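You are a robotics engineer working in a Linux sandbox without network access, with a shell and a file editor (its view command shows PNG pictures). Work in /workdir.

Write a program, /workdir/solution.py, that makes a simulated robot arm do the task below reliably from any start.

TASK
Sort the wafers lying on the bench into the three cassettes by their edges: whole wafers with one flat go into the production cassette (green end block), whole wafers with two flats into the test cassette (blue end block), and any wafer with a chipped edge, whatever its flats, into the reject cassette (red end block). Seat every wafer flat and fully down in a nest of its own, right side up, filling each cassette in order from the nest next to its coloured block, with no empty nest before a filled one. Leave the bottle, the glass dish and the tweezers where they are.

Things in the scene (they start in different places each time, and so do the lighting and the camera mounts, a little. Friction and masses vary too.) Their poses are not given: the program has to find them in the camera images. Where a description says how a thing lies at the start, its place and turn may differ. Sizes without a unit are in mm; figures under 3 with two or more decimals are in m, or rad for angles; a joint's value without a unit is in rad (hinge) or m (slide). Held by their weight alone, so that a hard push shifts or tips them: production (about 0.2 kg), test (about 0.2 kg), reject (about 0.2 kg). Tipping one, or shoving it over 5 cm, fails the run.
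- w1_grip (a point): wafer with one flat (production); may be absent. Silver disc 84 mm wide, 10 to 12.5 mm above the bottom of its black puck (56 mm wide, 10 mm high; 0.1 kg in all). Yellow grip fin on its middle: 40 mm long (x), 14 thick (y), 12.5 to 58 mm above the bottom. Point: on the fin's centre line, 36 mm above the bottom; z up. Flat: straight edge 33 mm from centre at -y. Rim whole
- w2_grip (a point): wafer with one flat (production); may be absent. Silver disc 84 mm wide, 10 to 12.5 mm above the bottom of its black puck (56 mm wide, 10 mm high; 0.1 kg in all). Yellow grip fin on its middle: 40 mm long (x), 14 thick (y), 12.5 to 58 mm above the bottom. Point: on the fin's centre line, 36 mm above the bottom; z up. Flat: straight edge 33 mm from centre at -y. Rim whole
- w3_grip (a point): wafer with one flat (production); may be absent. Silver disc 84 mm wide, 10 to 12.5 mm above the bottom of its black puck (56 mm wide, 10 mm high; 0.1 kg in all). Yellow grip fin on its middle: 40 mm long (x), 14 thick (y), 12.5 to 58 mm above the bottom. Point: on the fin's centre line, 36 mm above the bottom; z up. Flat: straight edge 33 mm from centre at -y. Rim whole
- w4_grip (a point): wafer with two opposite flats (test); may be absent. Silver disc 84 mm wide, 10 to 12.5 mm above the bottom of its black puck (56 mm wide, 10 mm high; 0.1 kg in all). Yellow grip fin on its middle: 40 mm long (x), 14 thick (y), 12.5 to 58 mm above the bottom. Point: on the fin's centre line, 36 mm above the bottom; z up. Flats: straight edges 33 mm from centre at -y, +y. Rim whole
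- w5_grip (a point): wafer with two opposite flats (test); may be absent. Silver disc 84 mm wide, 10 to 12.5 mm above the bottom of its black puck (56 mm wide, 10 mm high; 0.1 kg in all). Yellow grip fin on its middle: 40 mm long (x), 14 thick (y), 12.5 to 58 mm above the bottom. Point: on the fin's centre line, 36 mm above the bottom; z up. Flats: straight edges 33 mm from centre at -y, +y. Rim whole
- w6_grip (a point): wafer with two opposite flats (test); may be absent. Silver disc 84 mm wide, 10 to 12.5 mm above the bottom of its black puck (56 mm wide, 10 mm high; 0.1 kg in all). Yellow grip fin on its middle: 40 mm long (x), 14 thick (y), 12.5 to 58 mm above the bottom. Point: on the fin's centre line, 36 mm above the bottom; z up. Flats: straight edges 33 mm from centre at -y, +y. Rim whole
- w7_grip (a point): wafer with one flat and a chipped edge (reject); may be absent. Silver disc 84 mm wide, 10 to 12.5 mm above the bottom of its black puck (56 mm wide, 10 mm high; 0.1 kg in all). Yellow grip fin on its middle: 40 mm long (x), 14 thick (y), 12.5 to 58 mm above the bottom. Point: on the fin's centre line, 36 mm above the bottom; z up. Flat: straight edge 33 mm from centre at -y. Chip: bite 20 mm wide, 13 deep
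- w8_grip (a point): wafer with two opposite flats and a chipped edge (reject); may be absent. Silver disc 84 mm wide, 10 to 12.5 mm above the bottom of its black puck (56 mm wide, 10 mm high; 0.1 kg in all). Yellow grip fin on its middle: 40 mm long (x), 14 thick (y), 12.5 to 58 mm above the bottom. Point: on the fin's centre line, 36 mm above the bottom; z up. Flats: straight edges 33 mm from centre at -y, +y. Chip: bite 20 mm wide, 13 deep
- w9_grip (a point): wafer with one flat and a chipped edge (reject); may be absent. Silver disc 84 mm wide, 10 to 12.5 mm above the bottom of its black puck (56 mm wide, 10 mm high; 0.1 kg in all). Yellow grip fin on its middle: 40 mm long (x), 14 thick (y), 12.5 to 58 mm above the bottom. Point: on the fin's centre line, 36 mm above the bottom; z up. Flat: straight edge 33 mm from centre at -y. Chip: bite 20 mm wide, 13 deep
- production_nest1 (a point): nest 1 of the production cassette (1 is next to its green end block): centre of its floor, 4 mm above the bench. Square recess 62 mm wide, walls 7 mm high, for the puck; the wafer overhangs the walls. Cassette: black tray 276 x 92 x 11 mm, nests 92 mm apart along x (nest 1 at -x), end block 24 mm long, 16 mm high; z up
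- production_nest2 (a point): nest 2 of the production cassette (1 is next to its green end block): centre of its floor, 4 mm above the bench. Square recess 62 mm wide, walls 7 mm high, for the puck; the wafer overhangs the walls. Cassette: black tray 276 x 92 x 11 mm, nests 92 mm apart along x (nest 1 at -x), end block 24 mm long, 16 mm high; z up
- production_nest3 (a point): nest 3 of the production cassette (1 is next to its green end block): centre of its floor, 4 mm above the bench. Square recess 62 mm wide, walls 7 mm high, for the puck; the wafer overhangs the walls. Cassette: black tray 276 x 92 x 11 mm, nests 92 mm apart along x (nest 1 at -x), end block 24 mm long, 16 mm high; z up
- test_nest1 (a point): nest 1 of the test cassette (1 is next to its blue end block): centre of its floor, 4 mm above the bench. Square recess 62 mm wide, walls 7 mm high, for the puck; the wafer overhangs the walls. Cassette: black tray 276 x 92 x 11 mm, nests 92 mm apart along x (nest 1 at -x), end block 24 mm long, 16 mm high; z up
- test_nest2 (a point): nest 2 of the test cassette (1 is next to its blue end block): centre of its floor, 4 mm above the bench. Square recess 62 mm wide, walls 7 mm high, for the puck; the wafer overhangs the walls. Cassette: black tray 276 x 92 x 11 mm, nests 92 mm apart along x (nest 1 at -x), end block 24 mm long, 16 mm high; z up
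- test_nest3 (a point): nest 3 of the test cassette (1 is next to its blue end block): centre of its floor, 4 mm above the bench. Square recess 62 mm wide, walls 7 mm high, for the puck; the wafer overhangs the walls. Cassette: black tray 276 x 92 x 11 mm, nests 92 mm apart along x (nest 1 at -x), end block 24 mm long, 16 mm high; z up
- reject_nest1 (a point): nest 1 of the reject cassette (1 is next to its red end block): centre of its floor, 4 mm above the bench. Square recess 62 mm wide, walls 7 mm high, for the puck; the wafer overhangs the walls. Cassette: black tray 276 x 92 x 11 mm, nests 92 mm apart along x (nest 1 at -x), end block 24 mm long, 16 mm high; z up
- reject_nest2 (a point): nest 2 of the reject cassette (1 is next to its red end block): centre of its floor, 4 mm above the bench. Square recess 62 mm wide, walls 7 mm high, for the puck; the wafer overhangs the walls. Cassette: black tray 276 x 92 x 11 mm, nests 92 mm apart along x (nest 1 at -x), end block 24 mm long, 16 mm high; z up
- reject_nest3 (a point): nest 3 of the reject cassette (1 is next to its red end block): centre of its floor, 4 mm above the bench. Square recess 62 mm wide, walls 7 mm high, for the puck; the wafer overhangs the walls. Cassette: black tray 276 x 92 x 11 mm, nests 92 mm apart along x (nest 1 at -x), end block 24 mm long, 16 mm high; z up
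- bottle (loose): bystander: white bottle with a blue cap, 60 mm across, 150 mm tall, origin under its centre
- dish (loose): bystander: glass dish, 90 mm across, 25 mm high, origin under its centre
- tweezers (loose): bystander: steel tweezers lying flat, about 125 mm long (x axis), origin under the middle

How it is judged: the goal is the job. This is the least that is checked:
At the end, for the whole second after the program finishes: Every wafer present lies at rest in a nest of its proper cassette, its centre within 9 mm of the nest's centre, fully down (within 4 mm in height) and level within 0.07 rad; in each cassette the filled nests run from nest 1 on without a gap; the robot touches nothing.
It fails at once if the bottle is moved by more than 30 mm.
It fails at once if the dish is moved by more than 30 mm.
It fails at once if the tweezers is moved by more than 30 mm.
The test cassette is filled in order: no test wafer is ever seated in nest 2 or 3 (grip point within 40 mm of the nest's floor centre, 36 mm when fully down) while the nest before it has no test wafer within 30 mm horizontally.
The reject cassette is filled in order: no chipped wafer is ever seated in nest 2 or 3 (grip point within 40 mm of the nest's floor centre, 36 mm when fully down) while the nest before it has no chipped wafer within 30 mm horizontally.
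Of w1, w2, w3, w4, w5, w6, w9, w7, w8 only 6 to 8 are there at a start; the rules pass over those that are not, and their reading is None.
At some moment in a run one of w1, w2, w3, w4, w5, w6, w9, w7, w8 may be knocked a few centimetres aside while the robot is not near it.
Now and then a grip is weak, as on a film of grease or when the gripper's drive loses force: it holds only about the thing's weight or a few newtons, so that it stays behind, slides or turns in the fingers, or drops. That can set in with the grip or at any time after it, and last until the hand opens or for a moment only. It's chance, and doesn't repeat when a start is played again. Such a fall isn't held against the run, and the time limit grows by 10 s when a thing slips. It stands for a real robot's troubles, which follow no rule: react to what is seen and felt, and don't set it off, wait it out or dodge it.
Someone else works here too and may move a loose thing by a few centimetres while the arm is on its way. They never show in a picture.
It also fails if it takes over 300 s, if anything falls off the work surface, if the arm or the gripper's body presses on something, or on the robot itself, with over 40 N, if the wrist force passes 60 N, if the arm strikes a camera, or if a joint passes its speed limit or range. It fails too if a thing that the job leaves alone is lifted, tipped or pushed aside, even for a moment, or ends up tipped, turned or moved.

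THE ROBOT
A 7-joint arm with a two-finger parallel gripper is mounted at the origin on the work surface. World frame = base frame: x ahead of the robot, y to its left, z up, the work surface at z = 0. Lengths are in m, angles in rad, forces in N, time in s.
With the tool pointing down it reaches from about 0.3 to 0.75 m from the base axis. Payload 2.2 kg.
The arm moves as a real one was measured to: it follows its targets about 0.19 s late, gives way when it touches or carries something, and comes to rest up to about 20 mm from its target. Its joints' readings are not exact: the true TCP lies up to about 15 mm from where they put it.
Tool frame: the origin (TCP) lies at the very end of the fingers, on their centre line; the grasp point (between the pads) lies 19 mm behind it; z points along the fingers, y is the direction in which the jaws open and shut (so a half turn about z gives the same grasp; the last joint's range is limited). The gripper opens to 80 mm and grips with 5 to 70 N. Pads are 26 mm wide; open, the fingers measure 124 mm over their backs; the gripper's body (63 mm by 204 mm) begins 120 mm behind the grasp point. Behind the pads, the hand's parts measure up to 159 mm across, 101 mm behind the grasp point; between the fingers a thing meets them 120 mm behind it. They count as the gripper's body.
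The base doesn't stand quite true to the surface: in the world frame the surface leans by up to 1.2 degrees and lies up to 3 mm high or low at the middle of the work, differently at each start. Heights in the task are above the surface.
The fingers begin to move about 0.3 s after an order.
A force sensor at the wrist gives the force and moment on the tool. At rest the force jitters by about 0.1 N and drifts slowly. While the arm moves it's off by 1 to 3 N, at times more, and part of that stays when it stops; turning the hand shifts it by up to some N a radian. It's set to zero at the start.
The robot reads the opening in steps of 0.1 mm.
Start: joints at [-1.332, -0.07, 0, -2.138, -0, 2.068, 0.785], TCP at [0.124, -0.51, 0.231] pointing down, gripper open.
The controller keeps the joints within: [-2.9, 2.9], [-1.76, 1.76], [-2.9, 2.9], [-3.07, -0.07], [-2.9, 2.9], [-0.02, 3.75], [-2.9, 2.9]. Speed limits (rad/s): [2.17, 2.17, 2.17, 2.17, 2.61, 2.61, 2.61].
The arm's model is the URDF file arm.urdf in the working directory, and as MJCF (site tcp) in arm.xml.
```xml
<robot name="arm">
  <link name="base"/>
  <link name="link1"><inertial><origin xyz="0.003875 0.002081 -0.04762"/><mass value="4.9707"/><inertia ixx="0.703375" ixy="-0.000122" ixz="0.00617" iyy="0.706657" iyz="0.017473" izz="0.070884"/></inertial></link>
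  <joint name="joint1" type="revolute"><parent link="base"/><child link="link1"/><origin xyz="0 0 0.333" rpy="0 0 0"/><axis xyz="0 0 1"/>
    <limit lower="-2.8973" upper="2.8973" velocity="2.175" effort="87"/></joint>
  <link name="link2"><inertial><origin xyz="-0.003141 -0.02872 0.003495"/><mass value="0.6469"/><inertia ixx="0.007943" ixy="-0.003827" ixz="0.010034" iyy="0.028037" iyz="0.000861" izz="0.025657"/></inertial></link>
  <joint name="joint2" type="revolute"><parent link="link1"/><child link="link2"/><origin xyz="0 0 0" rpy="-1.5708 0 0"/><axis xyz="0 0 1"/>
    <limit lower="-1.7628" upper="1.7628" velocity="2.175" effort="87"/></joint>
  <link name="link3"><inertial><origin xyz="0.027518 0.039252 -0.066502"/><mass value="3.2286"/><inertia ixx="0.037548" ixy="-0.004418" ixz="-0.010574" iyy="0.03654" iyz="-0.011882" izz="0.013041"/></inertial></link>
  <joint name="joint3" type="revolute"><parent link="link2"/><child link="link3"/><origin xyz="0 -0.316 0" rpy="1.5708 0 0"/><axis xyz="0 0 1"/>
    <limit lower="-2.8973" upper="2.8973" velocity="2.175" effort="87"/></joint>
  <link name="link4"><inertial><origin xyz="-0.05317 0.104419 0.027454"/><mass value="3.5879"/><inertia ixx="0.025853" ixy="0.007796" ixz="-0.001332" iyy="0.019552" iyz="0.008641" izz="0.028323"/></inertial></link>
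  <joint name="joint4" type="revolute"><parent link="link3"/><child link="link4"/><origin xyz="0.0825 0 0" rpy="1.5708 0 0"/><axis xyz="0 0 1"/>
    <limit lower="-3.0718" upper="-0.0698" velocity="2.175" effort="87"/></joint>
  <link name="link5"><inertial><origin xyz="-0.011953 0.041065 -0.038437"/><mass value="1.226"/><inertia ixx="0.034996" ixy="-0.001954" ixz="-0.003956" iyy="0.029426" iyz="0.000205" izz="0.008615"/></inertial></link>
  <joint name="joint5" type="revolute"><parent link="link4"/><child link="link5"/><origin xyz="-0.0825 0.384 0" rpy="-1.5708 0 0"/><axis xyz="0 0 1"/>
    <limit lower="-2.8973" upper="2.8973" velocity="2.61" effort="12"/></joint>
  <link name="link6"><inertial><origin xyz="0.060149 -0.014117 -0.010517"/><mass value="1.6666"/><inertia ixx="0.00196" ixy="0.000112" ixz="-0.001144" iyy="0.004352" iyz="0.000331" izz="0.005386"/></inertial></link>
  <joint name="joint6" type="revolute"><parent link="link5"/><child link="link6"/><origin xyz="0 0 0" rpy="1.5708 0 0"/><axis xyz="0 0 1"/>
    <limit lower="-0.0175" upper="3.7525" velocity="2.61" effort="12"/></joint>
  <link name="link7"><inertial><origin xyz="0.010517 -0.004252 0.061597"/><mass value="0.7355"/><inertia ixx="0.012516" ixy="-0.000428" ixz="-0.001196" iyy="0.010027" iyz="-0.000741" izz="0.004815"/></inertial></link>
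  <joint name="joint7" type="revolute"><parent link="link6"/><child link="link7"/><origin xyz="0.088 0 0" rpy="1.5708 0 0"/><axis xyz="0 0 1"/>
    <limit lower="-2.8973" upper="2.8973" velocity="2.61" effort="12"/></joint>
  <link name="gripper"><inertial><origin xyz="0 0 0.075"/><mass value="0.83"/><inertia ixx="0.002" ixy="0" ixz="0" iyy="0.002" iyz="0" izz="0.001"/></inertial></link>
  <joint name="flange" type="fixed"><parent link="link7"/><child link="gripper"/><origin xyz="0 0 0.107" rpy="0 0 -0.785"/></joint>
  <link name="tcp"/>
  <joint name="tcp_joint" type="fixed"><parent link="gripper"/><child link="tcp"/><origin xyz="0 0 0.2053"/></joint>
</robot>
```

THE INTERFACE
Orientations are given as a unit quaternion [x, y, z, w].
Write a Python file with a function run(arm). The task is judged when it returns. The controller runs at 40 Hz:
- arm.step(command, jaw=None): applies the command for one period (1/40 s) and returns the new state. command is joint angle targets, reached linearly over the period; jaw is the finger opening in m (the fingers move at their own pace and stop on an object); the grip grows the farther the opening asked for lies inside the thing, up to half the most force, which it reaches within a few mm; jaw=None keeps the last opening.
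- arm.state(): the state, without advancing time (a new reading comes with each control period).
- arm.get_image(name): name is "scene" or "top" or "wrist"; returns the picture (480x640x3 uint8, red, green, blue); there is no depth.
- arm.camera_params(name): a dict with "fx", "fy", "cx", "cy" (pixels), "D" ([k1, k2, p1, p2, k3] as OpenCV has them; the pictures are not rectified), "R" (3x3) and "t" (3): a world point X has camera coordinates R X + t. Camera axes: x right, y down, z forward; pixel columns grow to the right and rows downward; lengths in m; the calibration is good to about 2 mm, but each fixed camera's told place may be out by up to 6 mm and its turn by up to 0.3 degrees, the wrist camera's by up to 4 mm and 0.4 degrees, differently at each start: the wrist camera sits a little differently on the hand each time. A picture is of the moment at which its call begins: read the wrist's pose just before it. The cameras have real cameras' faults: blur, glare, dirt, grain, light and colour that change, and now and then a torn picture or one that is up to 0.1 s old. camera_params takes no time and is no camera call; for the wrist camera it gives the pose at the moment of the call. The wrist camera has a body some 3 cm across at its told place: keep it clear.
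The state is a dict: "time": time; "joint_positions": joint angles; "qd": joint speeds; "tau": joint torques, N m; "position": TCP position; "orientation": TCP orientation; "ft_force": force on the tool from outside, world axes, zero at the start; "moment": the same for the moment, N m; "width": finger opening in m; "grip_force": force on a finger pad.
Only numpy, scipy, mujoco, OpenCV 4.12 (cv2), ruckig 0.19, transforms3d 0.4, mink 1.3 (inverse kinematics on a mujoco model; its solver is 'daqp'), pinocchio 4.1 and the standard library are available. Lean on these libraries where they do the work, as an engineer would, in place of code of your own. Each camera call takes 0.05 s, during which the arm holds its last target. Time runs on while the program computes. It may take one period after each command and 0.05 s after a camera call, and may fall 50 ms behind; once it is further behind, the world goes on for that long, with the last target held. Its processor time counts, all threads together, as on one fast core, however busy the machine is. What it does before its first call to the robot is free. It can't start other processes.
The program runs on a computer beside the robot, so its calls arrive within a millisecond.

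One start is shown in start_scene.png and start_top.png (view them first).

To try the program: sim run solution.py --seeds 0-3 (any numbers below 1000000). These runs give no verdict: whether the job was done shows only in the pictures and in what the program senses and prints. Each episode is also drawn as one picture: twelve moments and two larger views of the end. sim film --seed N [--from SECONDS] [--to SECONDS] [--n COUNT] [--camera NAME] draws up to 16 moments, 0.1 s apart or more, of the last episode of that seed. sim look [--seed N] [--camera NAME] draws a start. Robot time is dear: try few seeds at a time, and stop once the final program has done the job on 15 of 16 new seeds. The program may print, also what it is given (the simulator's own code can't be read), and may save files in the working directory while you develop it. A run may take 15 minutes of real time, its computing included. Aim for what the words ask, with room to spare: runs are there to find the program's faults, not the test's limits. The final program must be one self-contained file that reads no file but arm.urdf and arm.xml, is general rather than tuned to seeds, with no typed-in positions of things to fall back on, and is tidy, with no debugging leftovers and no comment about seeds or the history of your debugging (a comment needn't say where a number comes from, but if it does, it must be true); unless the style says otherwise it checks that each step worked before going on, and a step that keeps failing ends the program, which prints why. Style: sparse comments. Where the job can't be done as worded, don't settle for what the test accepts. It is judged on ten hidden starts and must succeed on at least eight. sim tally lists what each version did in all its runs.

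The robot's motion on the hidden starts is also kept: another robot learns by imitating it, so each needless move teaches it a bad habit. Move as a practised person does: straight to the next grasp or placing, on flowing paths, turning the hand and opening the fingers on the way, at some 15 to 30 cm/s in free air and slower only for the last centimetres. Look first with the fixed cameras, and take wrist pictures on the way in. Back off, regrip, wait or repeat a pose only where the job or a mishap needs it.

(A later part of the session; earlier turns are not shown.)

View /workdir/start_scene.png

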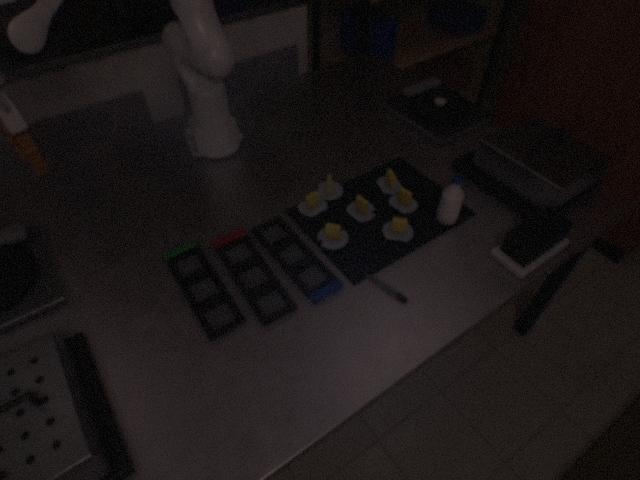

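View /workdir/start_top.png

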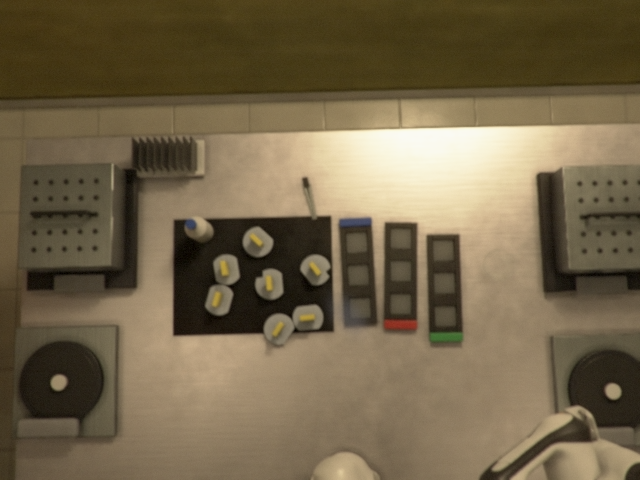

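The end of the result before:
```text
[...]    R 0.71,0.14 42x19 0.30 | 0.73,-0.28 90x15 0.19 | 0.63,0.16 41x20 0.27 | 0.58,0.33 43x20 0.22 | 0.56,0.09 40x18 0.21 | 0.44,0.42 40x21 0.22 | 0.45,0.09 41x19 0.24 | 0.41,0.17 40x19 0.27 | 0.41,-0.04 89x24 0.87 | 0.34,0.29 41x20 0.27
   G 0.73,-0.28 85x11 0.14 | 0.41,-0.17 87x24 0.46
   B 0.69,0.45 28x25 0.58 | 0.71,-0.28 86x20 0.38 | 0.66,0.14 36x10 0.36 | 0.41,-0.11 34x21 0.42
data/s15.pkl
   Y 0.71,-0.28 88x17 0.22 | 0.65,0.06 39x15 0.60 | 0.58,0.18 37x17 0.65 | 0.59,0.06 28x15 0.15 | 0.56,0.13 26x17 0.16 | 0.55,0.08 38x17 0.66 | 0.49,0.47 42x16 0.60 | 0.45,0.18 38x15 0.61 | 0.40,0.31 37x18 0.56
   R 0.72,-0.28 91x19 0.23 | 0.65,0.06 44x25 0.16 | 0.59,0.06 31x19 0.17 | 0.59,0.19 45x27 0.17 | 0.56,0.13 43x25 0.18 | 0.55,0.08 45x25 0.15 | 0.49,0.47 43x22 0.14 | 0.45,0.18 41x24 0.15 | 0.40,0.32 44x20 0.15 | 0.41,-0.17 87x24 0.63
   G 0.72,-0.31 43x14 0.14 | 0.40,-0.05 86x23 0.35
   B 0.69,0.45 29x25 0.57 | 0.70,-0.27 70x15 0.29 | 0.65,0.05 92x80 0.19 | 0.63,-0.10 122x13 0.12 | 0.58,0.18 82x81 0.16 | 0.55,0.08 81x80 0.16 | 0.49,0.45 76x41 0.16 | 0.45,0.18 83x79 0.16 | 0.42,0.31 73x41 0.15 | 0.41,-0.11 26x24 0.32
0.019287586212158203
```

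```bash
cd /workdir; cat > rec.py <<'E'

class _Rec:
    def __init__(s, arm):
        s.arm=arm; s.steps=[]; s.pics=[]; s.last={}
    def step(s,c,jaw=None):
        st=s.arm.step(c,jaw); s.steps.append((np.array(c),jaw,st)); return st
    def state(s): return s.arm.state()
    def camera_params(s,n):
        s.last[n]=s.arm.camera_params(n); return s.last[n]
    def get_image(s,n):
        st=s.arm.state(); p=s.arm.camera_params(n); im=s.arm.get_image(n); s.pics.append((n,st,p,im)); return im
    def save(s,tag,extra=None):
        import pickle
        k=int(abs(s.arm.camera_params('top')['t'][0])*1e7)
        pickle.dump(dict(steps=s.steps,pics=s.pics,extra=extra),open(f'data/{tag}_{k}.pkl','wb')); print('saved',f'data/{tag}_{k}.pkl')
E
sed '/^if __name__/,$d' top.py > probe1.py; cat rec.py >> probe1.py; cat >> probe1.py <<'E'
import mujoco, mink
model=mujoco.MjModel.from_xml_path('arm.xml')
def run(arm):
    arm=_Rec(arm)
    try: go(arm)
    finally: arm.save('p1')
def go(arm):
    cfg=mink.Configuration(model); st=arm.state(); cfg.update(st['joint_positions'])
    task=mink.FrameTask('tcp','site',1.0,1.0); post=mink.PostureTask(model,cost=np.array([0,0,1,0,0,0,0.])*.1+1e-4); post.set_target(st['joint_positions'])
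    v=View(arm.get_image('top'),arm.camera_params('top')); r,g,b=cv2.split(balanced(v))
    fins=[f for f in blobs(v,np.minimum(r,g)-b,11,.08,.05) if f[4]>.33]
    red=max(blobs(v,r-np.maximum(g,b),17,.1,.016),key=lambda f:f[4])
    R=Rotation.from_quat(st['orientation']).as_matrix()
    cur=np.r_[st['position'],np.arctan2(R[1,0],R[0,0])]
    I=np.zeros(7); hist=[st['joint_positions']]*8
    def tick(p,jaw,ki):
        nonlocal I
        task.set_target(mink.SE3.from_rotation_and_translation(mink.SO3.from_matrix(rot_z(p[3])@np.diag([1.,-1,-1])),p[:3]))
        for _ in range(2): cfg.integrate_inplace(mink.solve_ik(cfg,[task,post],.025,'daqp',1e-6),.025)
        hist.append(cfg.q.copy())
        s=arm.step(cfg.q+I,jaw); I=np.clip(I+ki*.025*(hist[-8]-s['joint_positions']),-.08,.08); return s
    def move(p,T,jaw=None,ki=0,every=0,hold=0):
        nonlocal cur
        p=np.array(p,float); n=int(T*40)
        for i in range(n+int(hold*40)):
            u=min(1,(i+1)/n); s=tick(cur+(p-cur)*(10*u**3-15*u**4+6*u**5),jaw,ki)
            if every and i%every==0: arm.get_image('wrist')
        cur=p; print(round(s['time'],2),np.round((s['position']-p[:3])*1e3,1),np.round(s['ft_force'],1),round(s['width'],4),round(s['grip_force'],1))
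    arm.get_image('wrist')
    f=min(fins,key=lambda f:f[0][0]); yaw=(f[1]+np.pi/2)%np.pi-np.pi/2
    move([.45,-.2,.2,-.3],2,hold=.7,every=16)
    move([*f[0],.12,yaw],3,hold=1,every=12)
    move([*f[0],.09,yaw],1,ki=3,hold=1,every=20,jaw=.06)
    move([*f[0],.035,yaw],1,ki=3,hold=.5,every=20)
    move([*f[0],.035,yaw],1.2,jaw=0.0,every=20)
    move([*f[0],.12,yaw],1,ki=3,every=20)
    n=red[0]+[.058,0]
    move([*n,.11,0],2,ki=3,hold=.5,every=12)
    move([*n,.06,0],1,ki=3,hold=.5,every=20)
    arm.get_image('top');arm.get_image('scene')
    move([n[0]+.184,n[1],.07,0.8],1.5,ki=3,hold=.5,every=20)
    move([n[0]+.184,n[1],.12,0.8],1,ki=3,hold=.5,every=20)
    arm.get_image('top');arm.get_image('scene')
E
time sim run probe1.py --seeds 4
```

```text
seed 4: ran (24.23 s, 0.13 s of it while the program computed)
  peaks (forces smoothed over 0.04 s; joint_speed as a share of its limit): {'wrist_N': 3.02, 'joint_speed': 0.84}
  printed:
    3.15 [-6.8  4.2 -4.2] [ 1.2 -0.2  0.1] 0.0805 0.0
    7.85 [-5.  -7.7 -3.4] [ 1.4 -0.6  0.1] 0.0805 0.0
    10.05 [ 1.7  1.8 -1.1] [ 0.5 -0.5  0.1] 0.06 0.0
    11.7 [ 1.2  1.2 -1.4] [ 1.2 -0.2 -0.4] 0.06 0.0
    13.05 [ 2.6  2.8 -0.2] [ 1.  -0.5 -0.2] 0.0122 35.0
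    14.15 [ 0.1  0.1 -2.1] [ 1.6  0.4 -0.4] 0.0121 35.0
    17.1 [ 8.2 -4.1 -0. ] [ 1.7 -0.6 -1.1] 0.0121 35.0
    18.75 [ 0.3 -1.6 -2. ] [ 1.7 -0.4 -1. ] 0.0121 35.0
    21.05 [ 3.6 -3.4 -1.9] [ 2.1  0.3 -1.4] 0.0121 35.0
    22.7 [-2.1  0.7  1.5] [ 2.5  0.4 -1.3] 0.0121 35.0
    saved data/p1_181714.pkl
seed 4 drawn, picture: /workdir/pics/film_17_4.png
1 run

real	0m45.866s
user	0m0.033s
sys	0m0.026s
```

```bash
cd /workdir; cat > m.py <<'E'
import pickle,glob,cv2,numpy as np,os
d=pickle.load(open('data/p1_181714.pkl','rb'))
P=[p for p in d['pics'] if p[0]=='wrist']; print(len(P),[round(p[1]['time'],1) for p in P])
t=[]
for i in (4,7,12,21,25,28,31,33,38,42,45,49):
    im=P[i][3][...,::-1].copy(); cv2.putText(im,f"{i} t={P[i][1]['time']:.1f}",(5,15),0,.6,(0,0,255),2); t.append(im)
cv2.imwrite('m.png',np.vstack([np.hstack(t[i:i+3]) for i in range(0,12,3)]))
E
python3 m.py; python3 -c "import matplotlib; print(matplotlib.__version__)"
```

View /workdir/m.png

```text
53 [0.1, 0.1, 0.6, 1.0, 1.5, 1.9, 2.4, 2.8, 3.2, 3.5, 3.9, 4.2, 4.6, 4.9, 5.3, 5.6, 6.0, 6.3, 6.7, 7.0, 7.4, 7.7, 7.9, 8.4, 9.0, 9.5, 10.1, 10.6, 11.2, 11.7, 12.3, 12.8, 13.1, 13.6, 14.2, 14.5, 14.9, 15.2, 15.6, 15.9, 16.3, 16.6, 17.0, 17.1, 17.7, 18.2, 18.9, 19.4, 20.0, 20.5, 21.1, 21.6, 22.2]
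Traceback (most recent call last):
  File "<string>", line 1, in <module>
    import matplotlib; print(matplotlib.__version__)
    ^^^^^^^^^^^^^^^^^
ModuleNotFoundError: No module named 'matplotlib'
```

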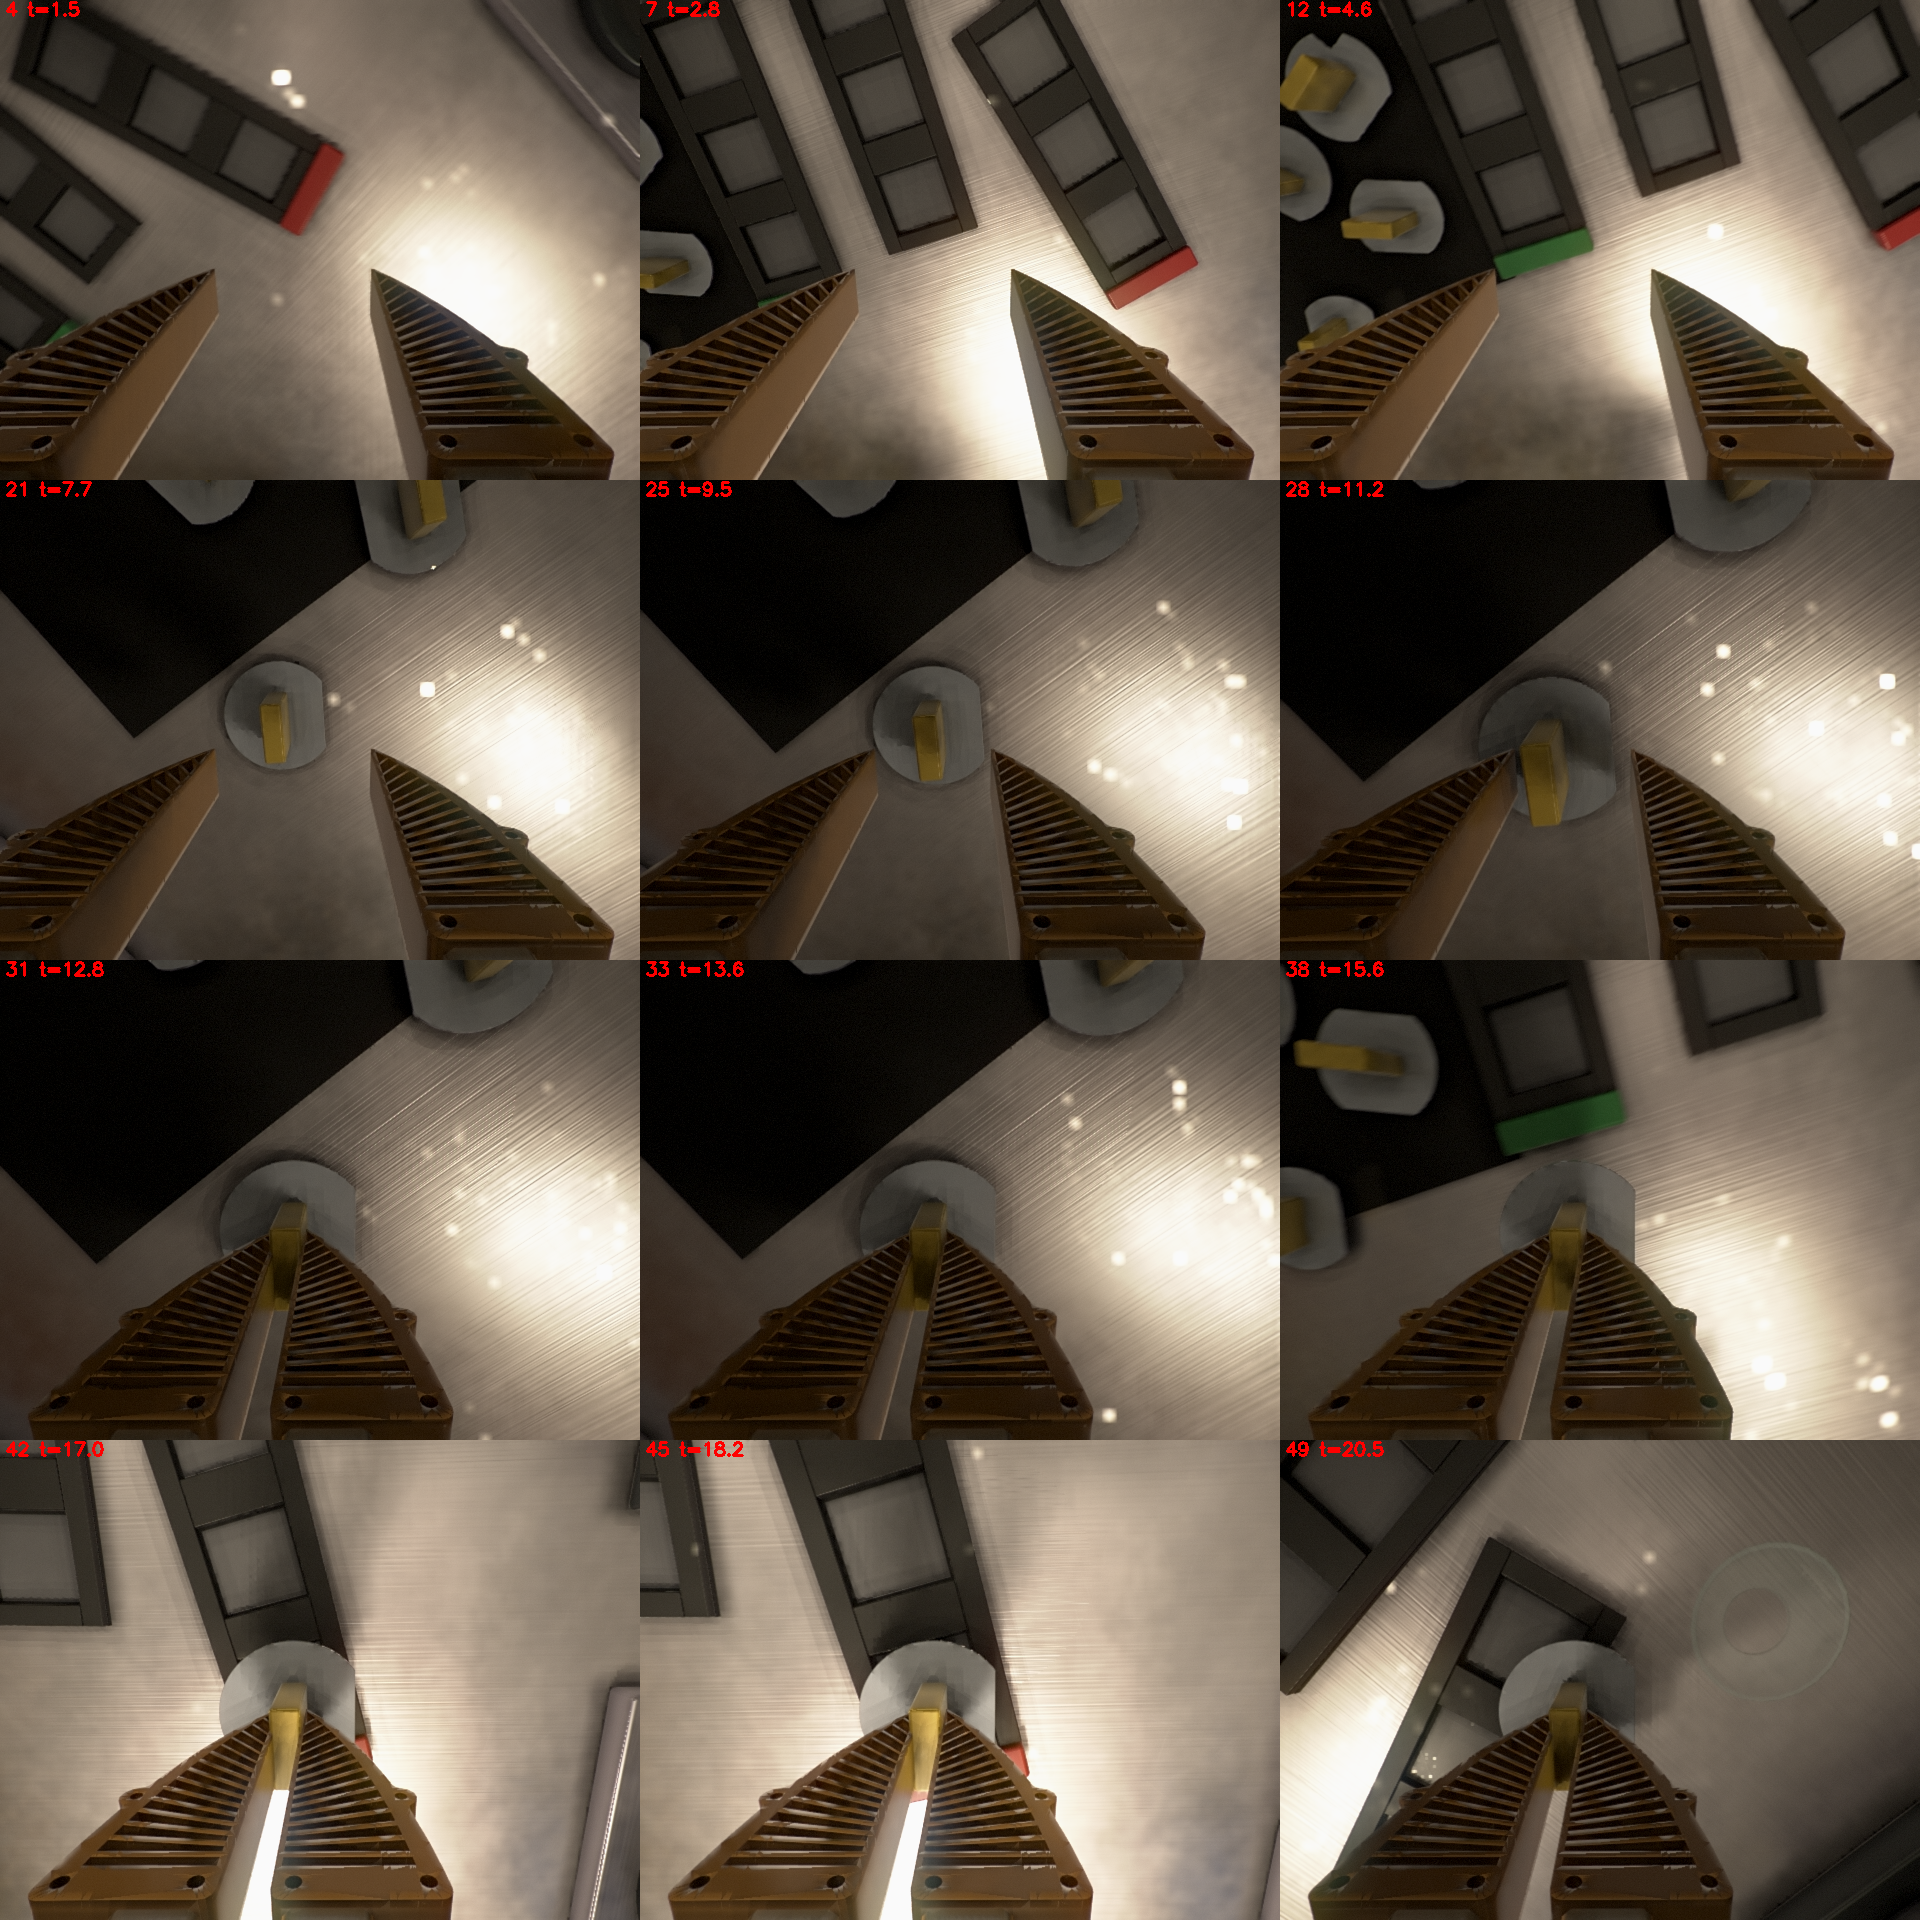

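```bash
cd /workdir; cat > plot.py <<'E'
import cv2,numpy as np
COL=[(0,0,255),(0,160,0),(255,0,0),(0,0,0),(200,0,200),(0,170,220),(180,180,0)]
def plot(t,panels,fn='m.png',W=1800,H=190):
    out=[]
    for name,Y in panels:
        Y=np.asarray(Y).reshape(len(t),-1); im=np.full((H,W,3),255,np.uint8); lo,hi=np.nanmin(Y),np.nanmax(Y); hi=max(hi,lo+1e-9)
        X=lambda x:(x-t[0])/(t[-1]-t[0])*(W-1); f=lambda y:(H-6)-(y-lo)/(hi-lo)*(H-12)
        for s in range(int(t[0])+1,int(t[-1])+1):
            cv2.line(im,(int(X(s)),0),(int(X(s)),H),(225,)*3); cv2.putText(im,str(s),(int(X(s)),H-2),0,.35,(90,)*3)
        if lo<0<hi: cv2.line(im,(0,int(f(0))),(W,int(f(0))),(170,)*3)
        for k in range(Y.shape[1]): cv2.polylines(im,[np.c_[X(t),f(Y[:,k])].astype(np.int32)],False,COL[k%7],1,cv2.LINE_AA)
        cv2.putText(im,f'{name} [{lo:.4g},{hi:.4g}]',(5,14),0,.5,(0,0,0)); im[-1]=0; out.append(im)
    cv2.imwrite(fn,np.vstack(out))
E
cat > id.py <<'E'
import pickle,numpy as np,mujoco
from plot import plot
np.set_printoptions(precision=3,suppress=True,linewidth=150)
d=pickle.load(open('data/p1_181714.pkl','rb'));S=d['steps']
c=np.array([s[0] for s in S]);g=lambda k:np.array([s[2][k] for s in S])
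t,q,qd,tau=g('time'),g('joint_positions'),g('qd'),g('tau')
m=mujoco.MjModel.from_xml_path('arm.xml');D=mujoco.MjData(m);G=[]
for a in q: D.qpos[:]=a;mujoco.mj_forward(m,D);G.append(D.qfrc_bias.copy())
e=c-q;P=[]
for j in range(7):
    k=abs(qd[:,j])>.02
    A=np.c_[qd[:,j],np.sign(qd[:,j]),np.ones(len(t)),np.gradient(qd[:,j],t)]
    x=np.linalg.lstsq(A[k],e[k,j])[0] if k.sum()>10 else np.array([.15,0,0,0]);print(j,k.sum(),x*1e3)
    P.append((f'j{j+1} e-lag*qd (red), qd*.1 clipped',np.c_[np.clip(e[:,j]-x[0]*qd[:,j],-.06,.06),np.clip(qd[:,j]*.1,-.01,.01)]))
plot(t,P+[('F',g('ft_force')),('w',g('width'))])
E
python3 id.py
```

View /workdir/m.png

```text
0 309 [181.83   21.443 -10.025  13.229]
1 432 [229.949  20.465 -13.052  30.164]
2 35 [15.007  9.21  11.539  5.707]
3 396 [253.16   14.295   1.304  23.863]
4 0 [150.   0.   0.   0.]
5 392 [194.773  23.385 -11.372  18.087]
6 311 [187.657  26.258  -0.965  11.974]
```

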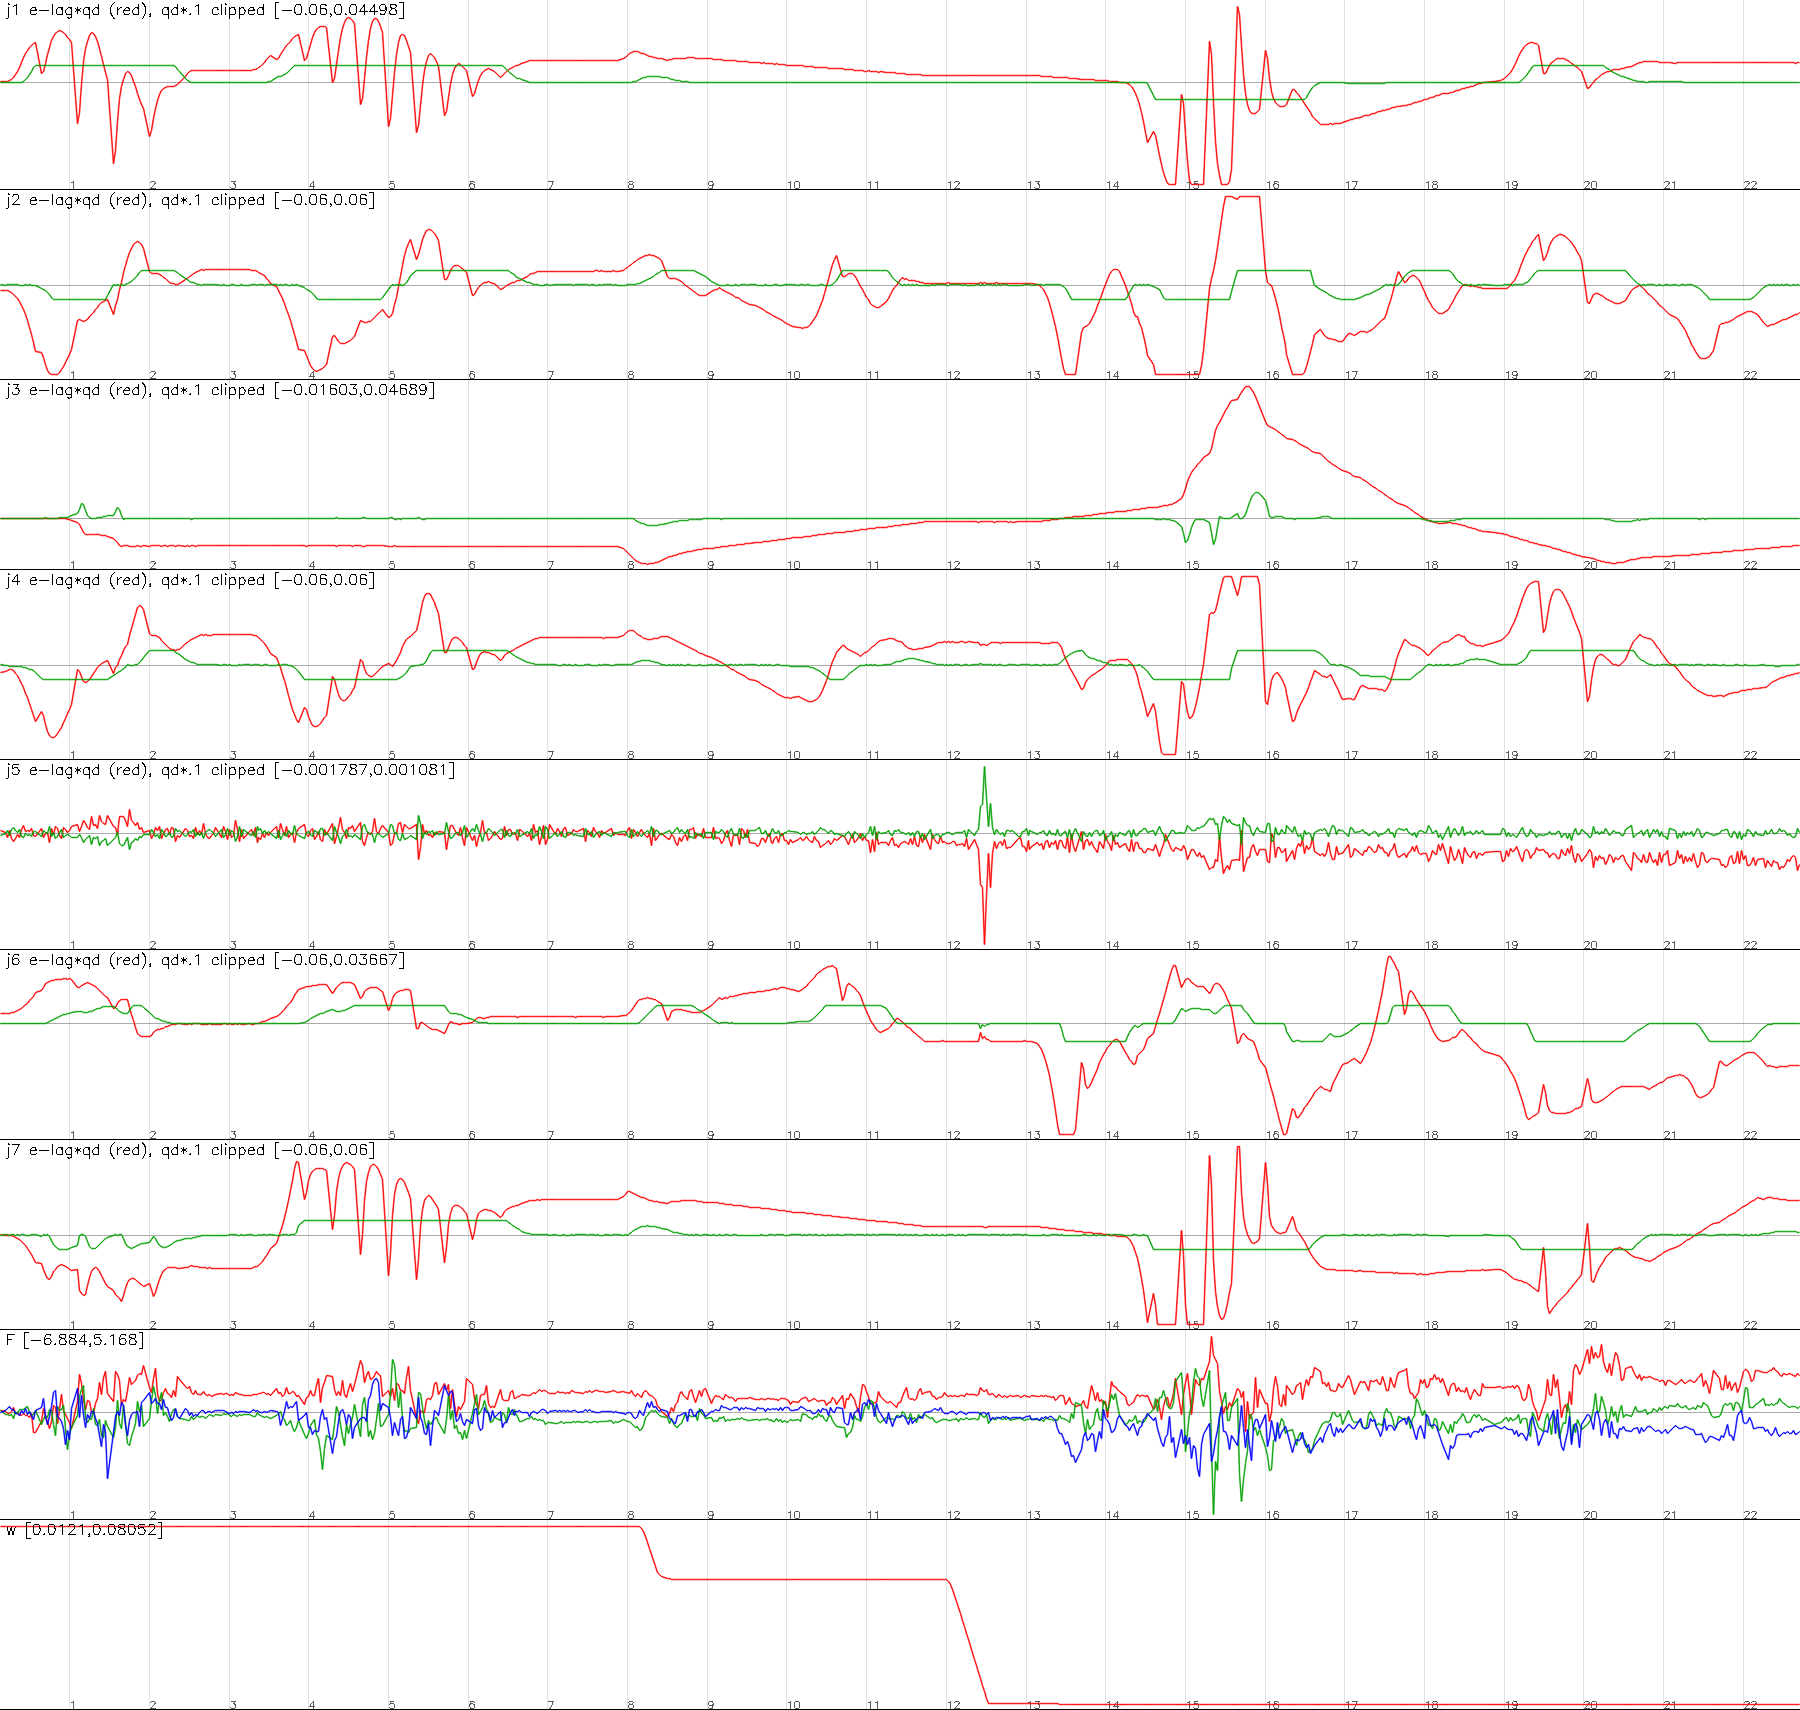

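```bash
cd /workdir; cat > id.py <<'E'
import pickle,numpy as np,mujoco
from plot import plot
from scipy.signal import lfilter
np.set_printoptions(precision=2,suppress=True,linewidth=170)
d=pickle.load(open('data/p1_181714.pkl','rb'));S=d['steps']
c=np.array([s[0] for s in S]);g=lambda k:np.array([s[2][k] for s in S])
t,q,qd,tau=g('time'),g('joint_positions'),g('qd'),g('tau')
m=mujoco.MjModel.from_xml_path('arm.xml');D=mujoco.MjData(m)
tt=np.c_[t-.025+1e-6,t].ravel();cc=np.stack([np.vstack([q[:1],c[:-1]]),c],1).reshape(-1,7)
G=[];Js={0:[],.2053:[],.1:[]};MA=[]
qdd=np.gradient(qd,t,axis=0)
for a,v,ac in zip(q,qd,qdd):
    D.qpos[:]=a;D.qvel[:]=v;mujoco.mj_forward(m,D);G.append(D.qfrc_bias.copy())
    r=np.zeros(7);mujoco.mj_mulM(m,D,r,ac);MA.append(r)
    for o in Js:
        J=np.zeros((6,7));mujoco.mj_jac(m,D,J[:3],J[3:],D.site_xpos[0]-o*D.site_xmat[0].reshape(3,3)[:,2],8);Js[o].append(J)
y=tau-np.array(G);MA=np.array(MA);N=len(t)
best=[]
for o in Js:
  J=np.array(Js[o]);Jt=np.einsum('nij,nik->njk',J[:,:3],J[:,:3]);Jr=np.einsum('nij,nik->njk',J[:,3:],J[:,3:])
  for dl in np.arange(0,.13,.01):
   for tc in (1e-5,.02,.04,.06,.09):
    tf=np.arange(0,t[-1]+.01,.002);cf=np.stack([np.interp(tf,tt,cc[:,j]) for j in range(7)],1);a=np.exp(-.002/tc);cf=lfilter([1-a],[1,-a],cf-cf[0],axis=0)+cf[0]
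    e=np.stack([np.interp(t-dl,tf,cf[:,j]) for j in range(7)],1)-q
    mv=lambda M,v:np.einsum('njk,nk->nj',M,v)[...,None];dg=lambda v:v[...,None]*np.eye(7)
    A=np.concatenate([dg(e),mv(Jt,e),mv(Jr,e),-dg(qd),-mv(Jt,qd),-mv(Jr,qd),dg(np.ones((N,7))),dg(np.tanh(qd/.005))],2).reshape(N*7,-1)
    x=np.linalg.lstsq(A,y.ravel())[0];best.append((np.std(A@x-y.ravel()),o,dl,tc,x,(A@x).reshape(N,7)))
best.sort(key=lambda b:b[0])
for b in best[:4]: print(b[:4],'\n',b[4][:9],b[4][9:18],b[4][18:25],b[4][25:])
print(y.std())
plot(t,[(f'j{j+1}',np.c_[y[:,j],best[0][5][:,j],y[:,j]-MA[:,j]]) for j in range(7)])
E
python3 id.py
```

View /workdir/m.png

```text
(np.float64(0.18071483282274894), 0.2053, np.float64(0.07), 1e-05) 
 [  37.36   29.35   53.43   26.29 -195.19   21.47    6.82  411.53   20.99] [ 5.13  7.08 -6.51  5.82 24.81  1.67  0.77 36.8   2.83] [ 0.06  0.28  0.06 -0.04 -0.03 -0.07 -0.02] [-0.04  0.04  0.02 -0.08  0.2   0.01 -0.03]
(np.float64(0.19445982320710617), 0.2053, np.float64(0.06), 0.02) 
 [  40.87   29.81   52.93   28.04 -298.93   20.95    5.45  443.77   23.41] [ 5.17  7.16 -5.6   5.88 26.82  1.36  0.57 36.43  2.96] [ 0.06  0.41  0.06 -0.15 -0.05 -0.11 -0.02] [-0.07  0.    0.01 -0.15  0.21 -0.01 -0.04]
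(np.float64(0.19493257066267927), 0.2053, np.float64(0.08), 1e-05) 
 [  39.48   30.25   52.9    28.26 -289.12   21.06    5.63  443.72   23.28] [ 5.02  7.23 -7.19  5.92 26.79  1.37  0.59 36.09  2.93] [ 0.06  0.42  0.06 -0.15 -0.05 -0.11 -0.02] [-0.04 -0.   -0.01 -0.15  0.21 -0.   -0.04]
(np.float64(0.19746099467068842), 0.2053, np.float64(0.05), 0.02) 
 [  37.42   29.17   53.81   25.84 -191.79   21.4     6.63  407.03   20.85] [ 5.15  7.03 -4.52  5.74 23.92  1.67  0.76 36.59  2.83] [ 0.06  0.27  0.06 -0.03 -0.03 -0.07 -0.02] [-0.06  0.05  0.04 -0.07  0.19  0.01 -0.03]
1.1869737054043425
```

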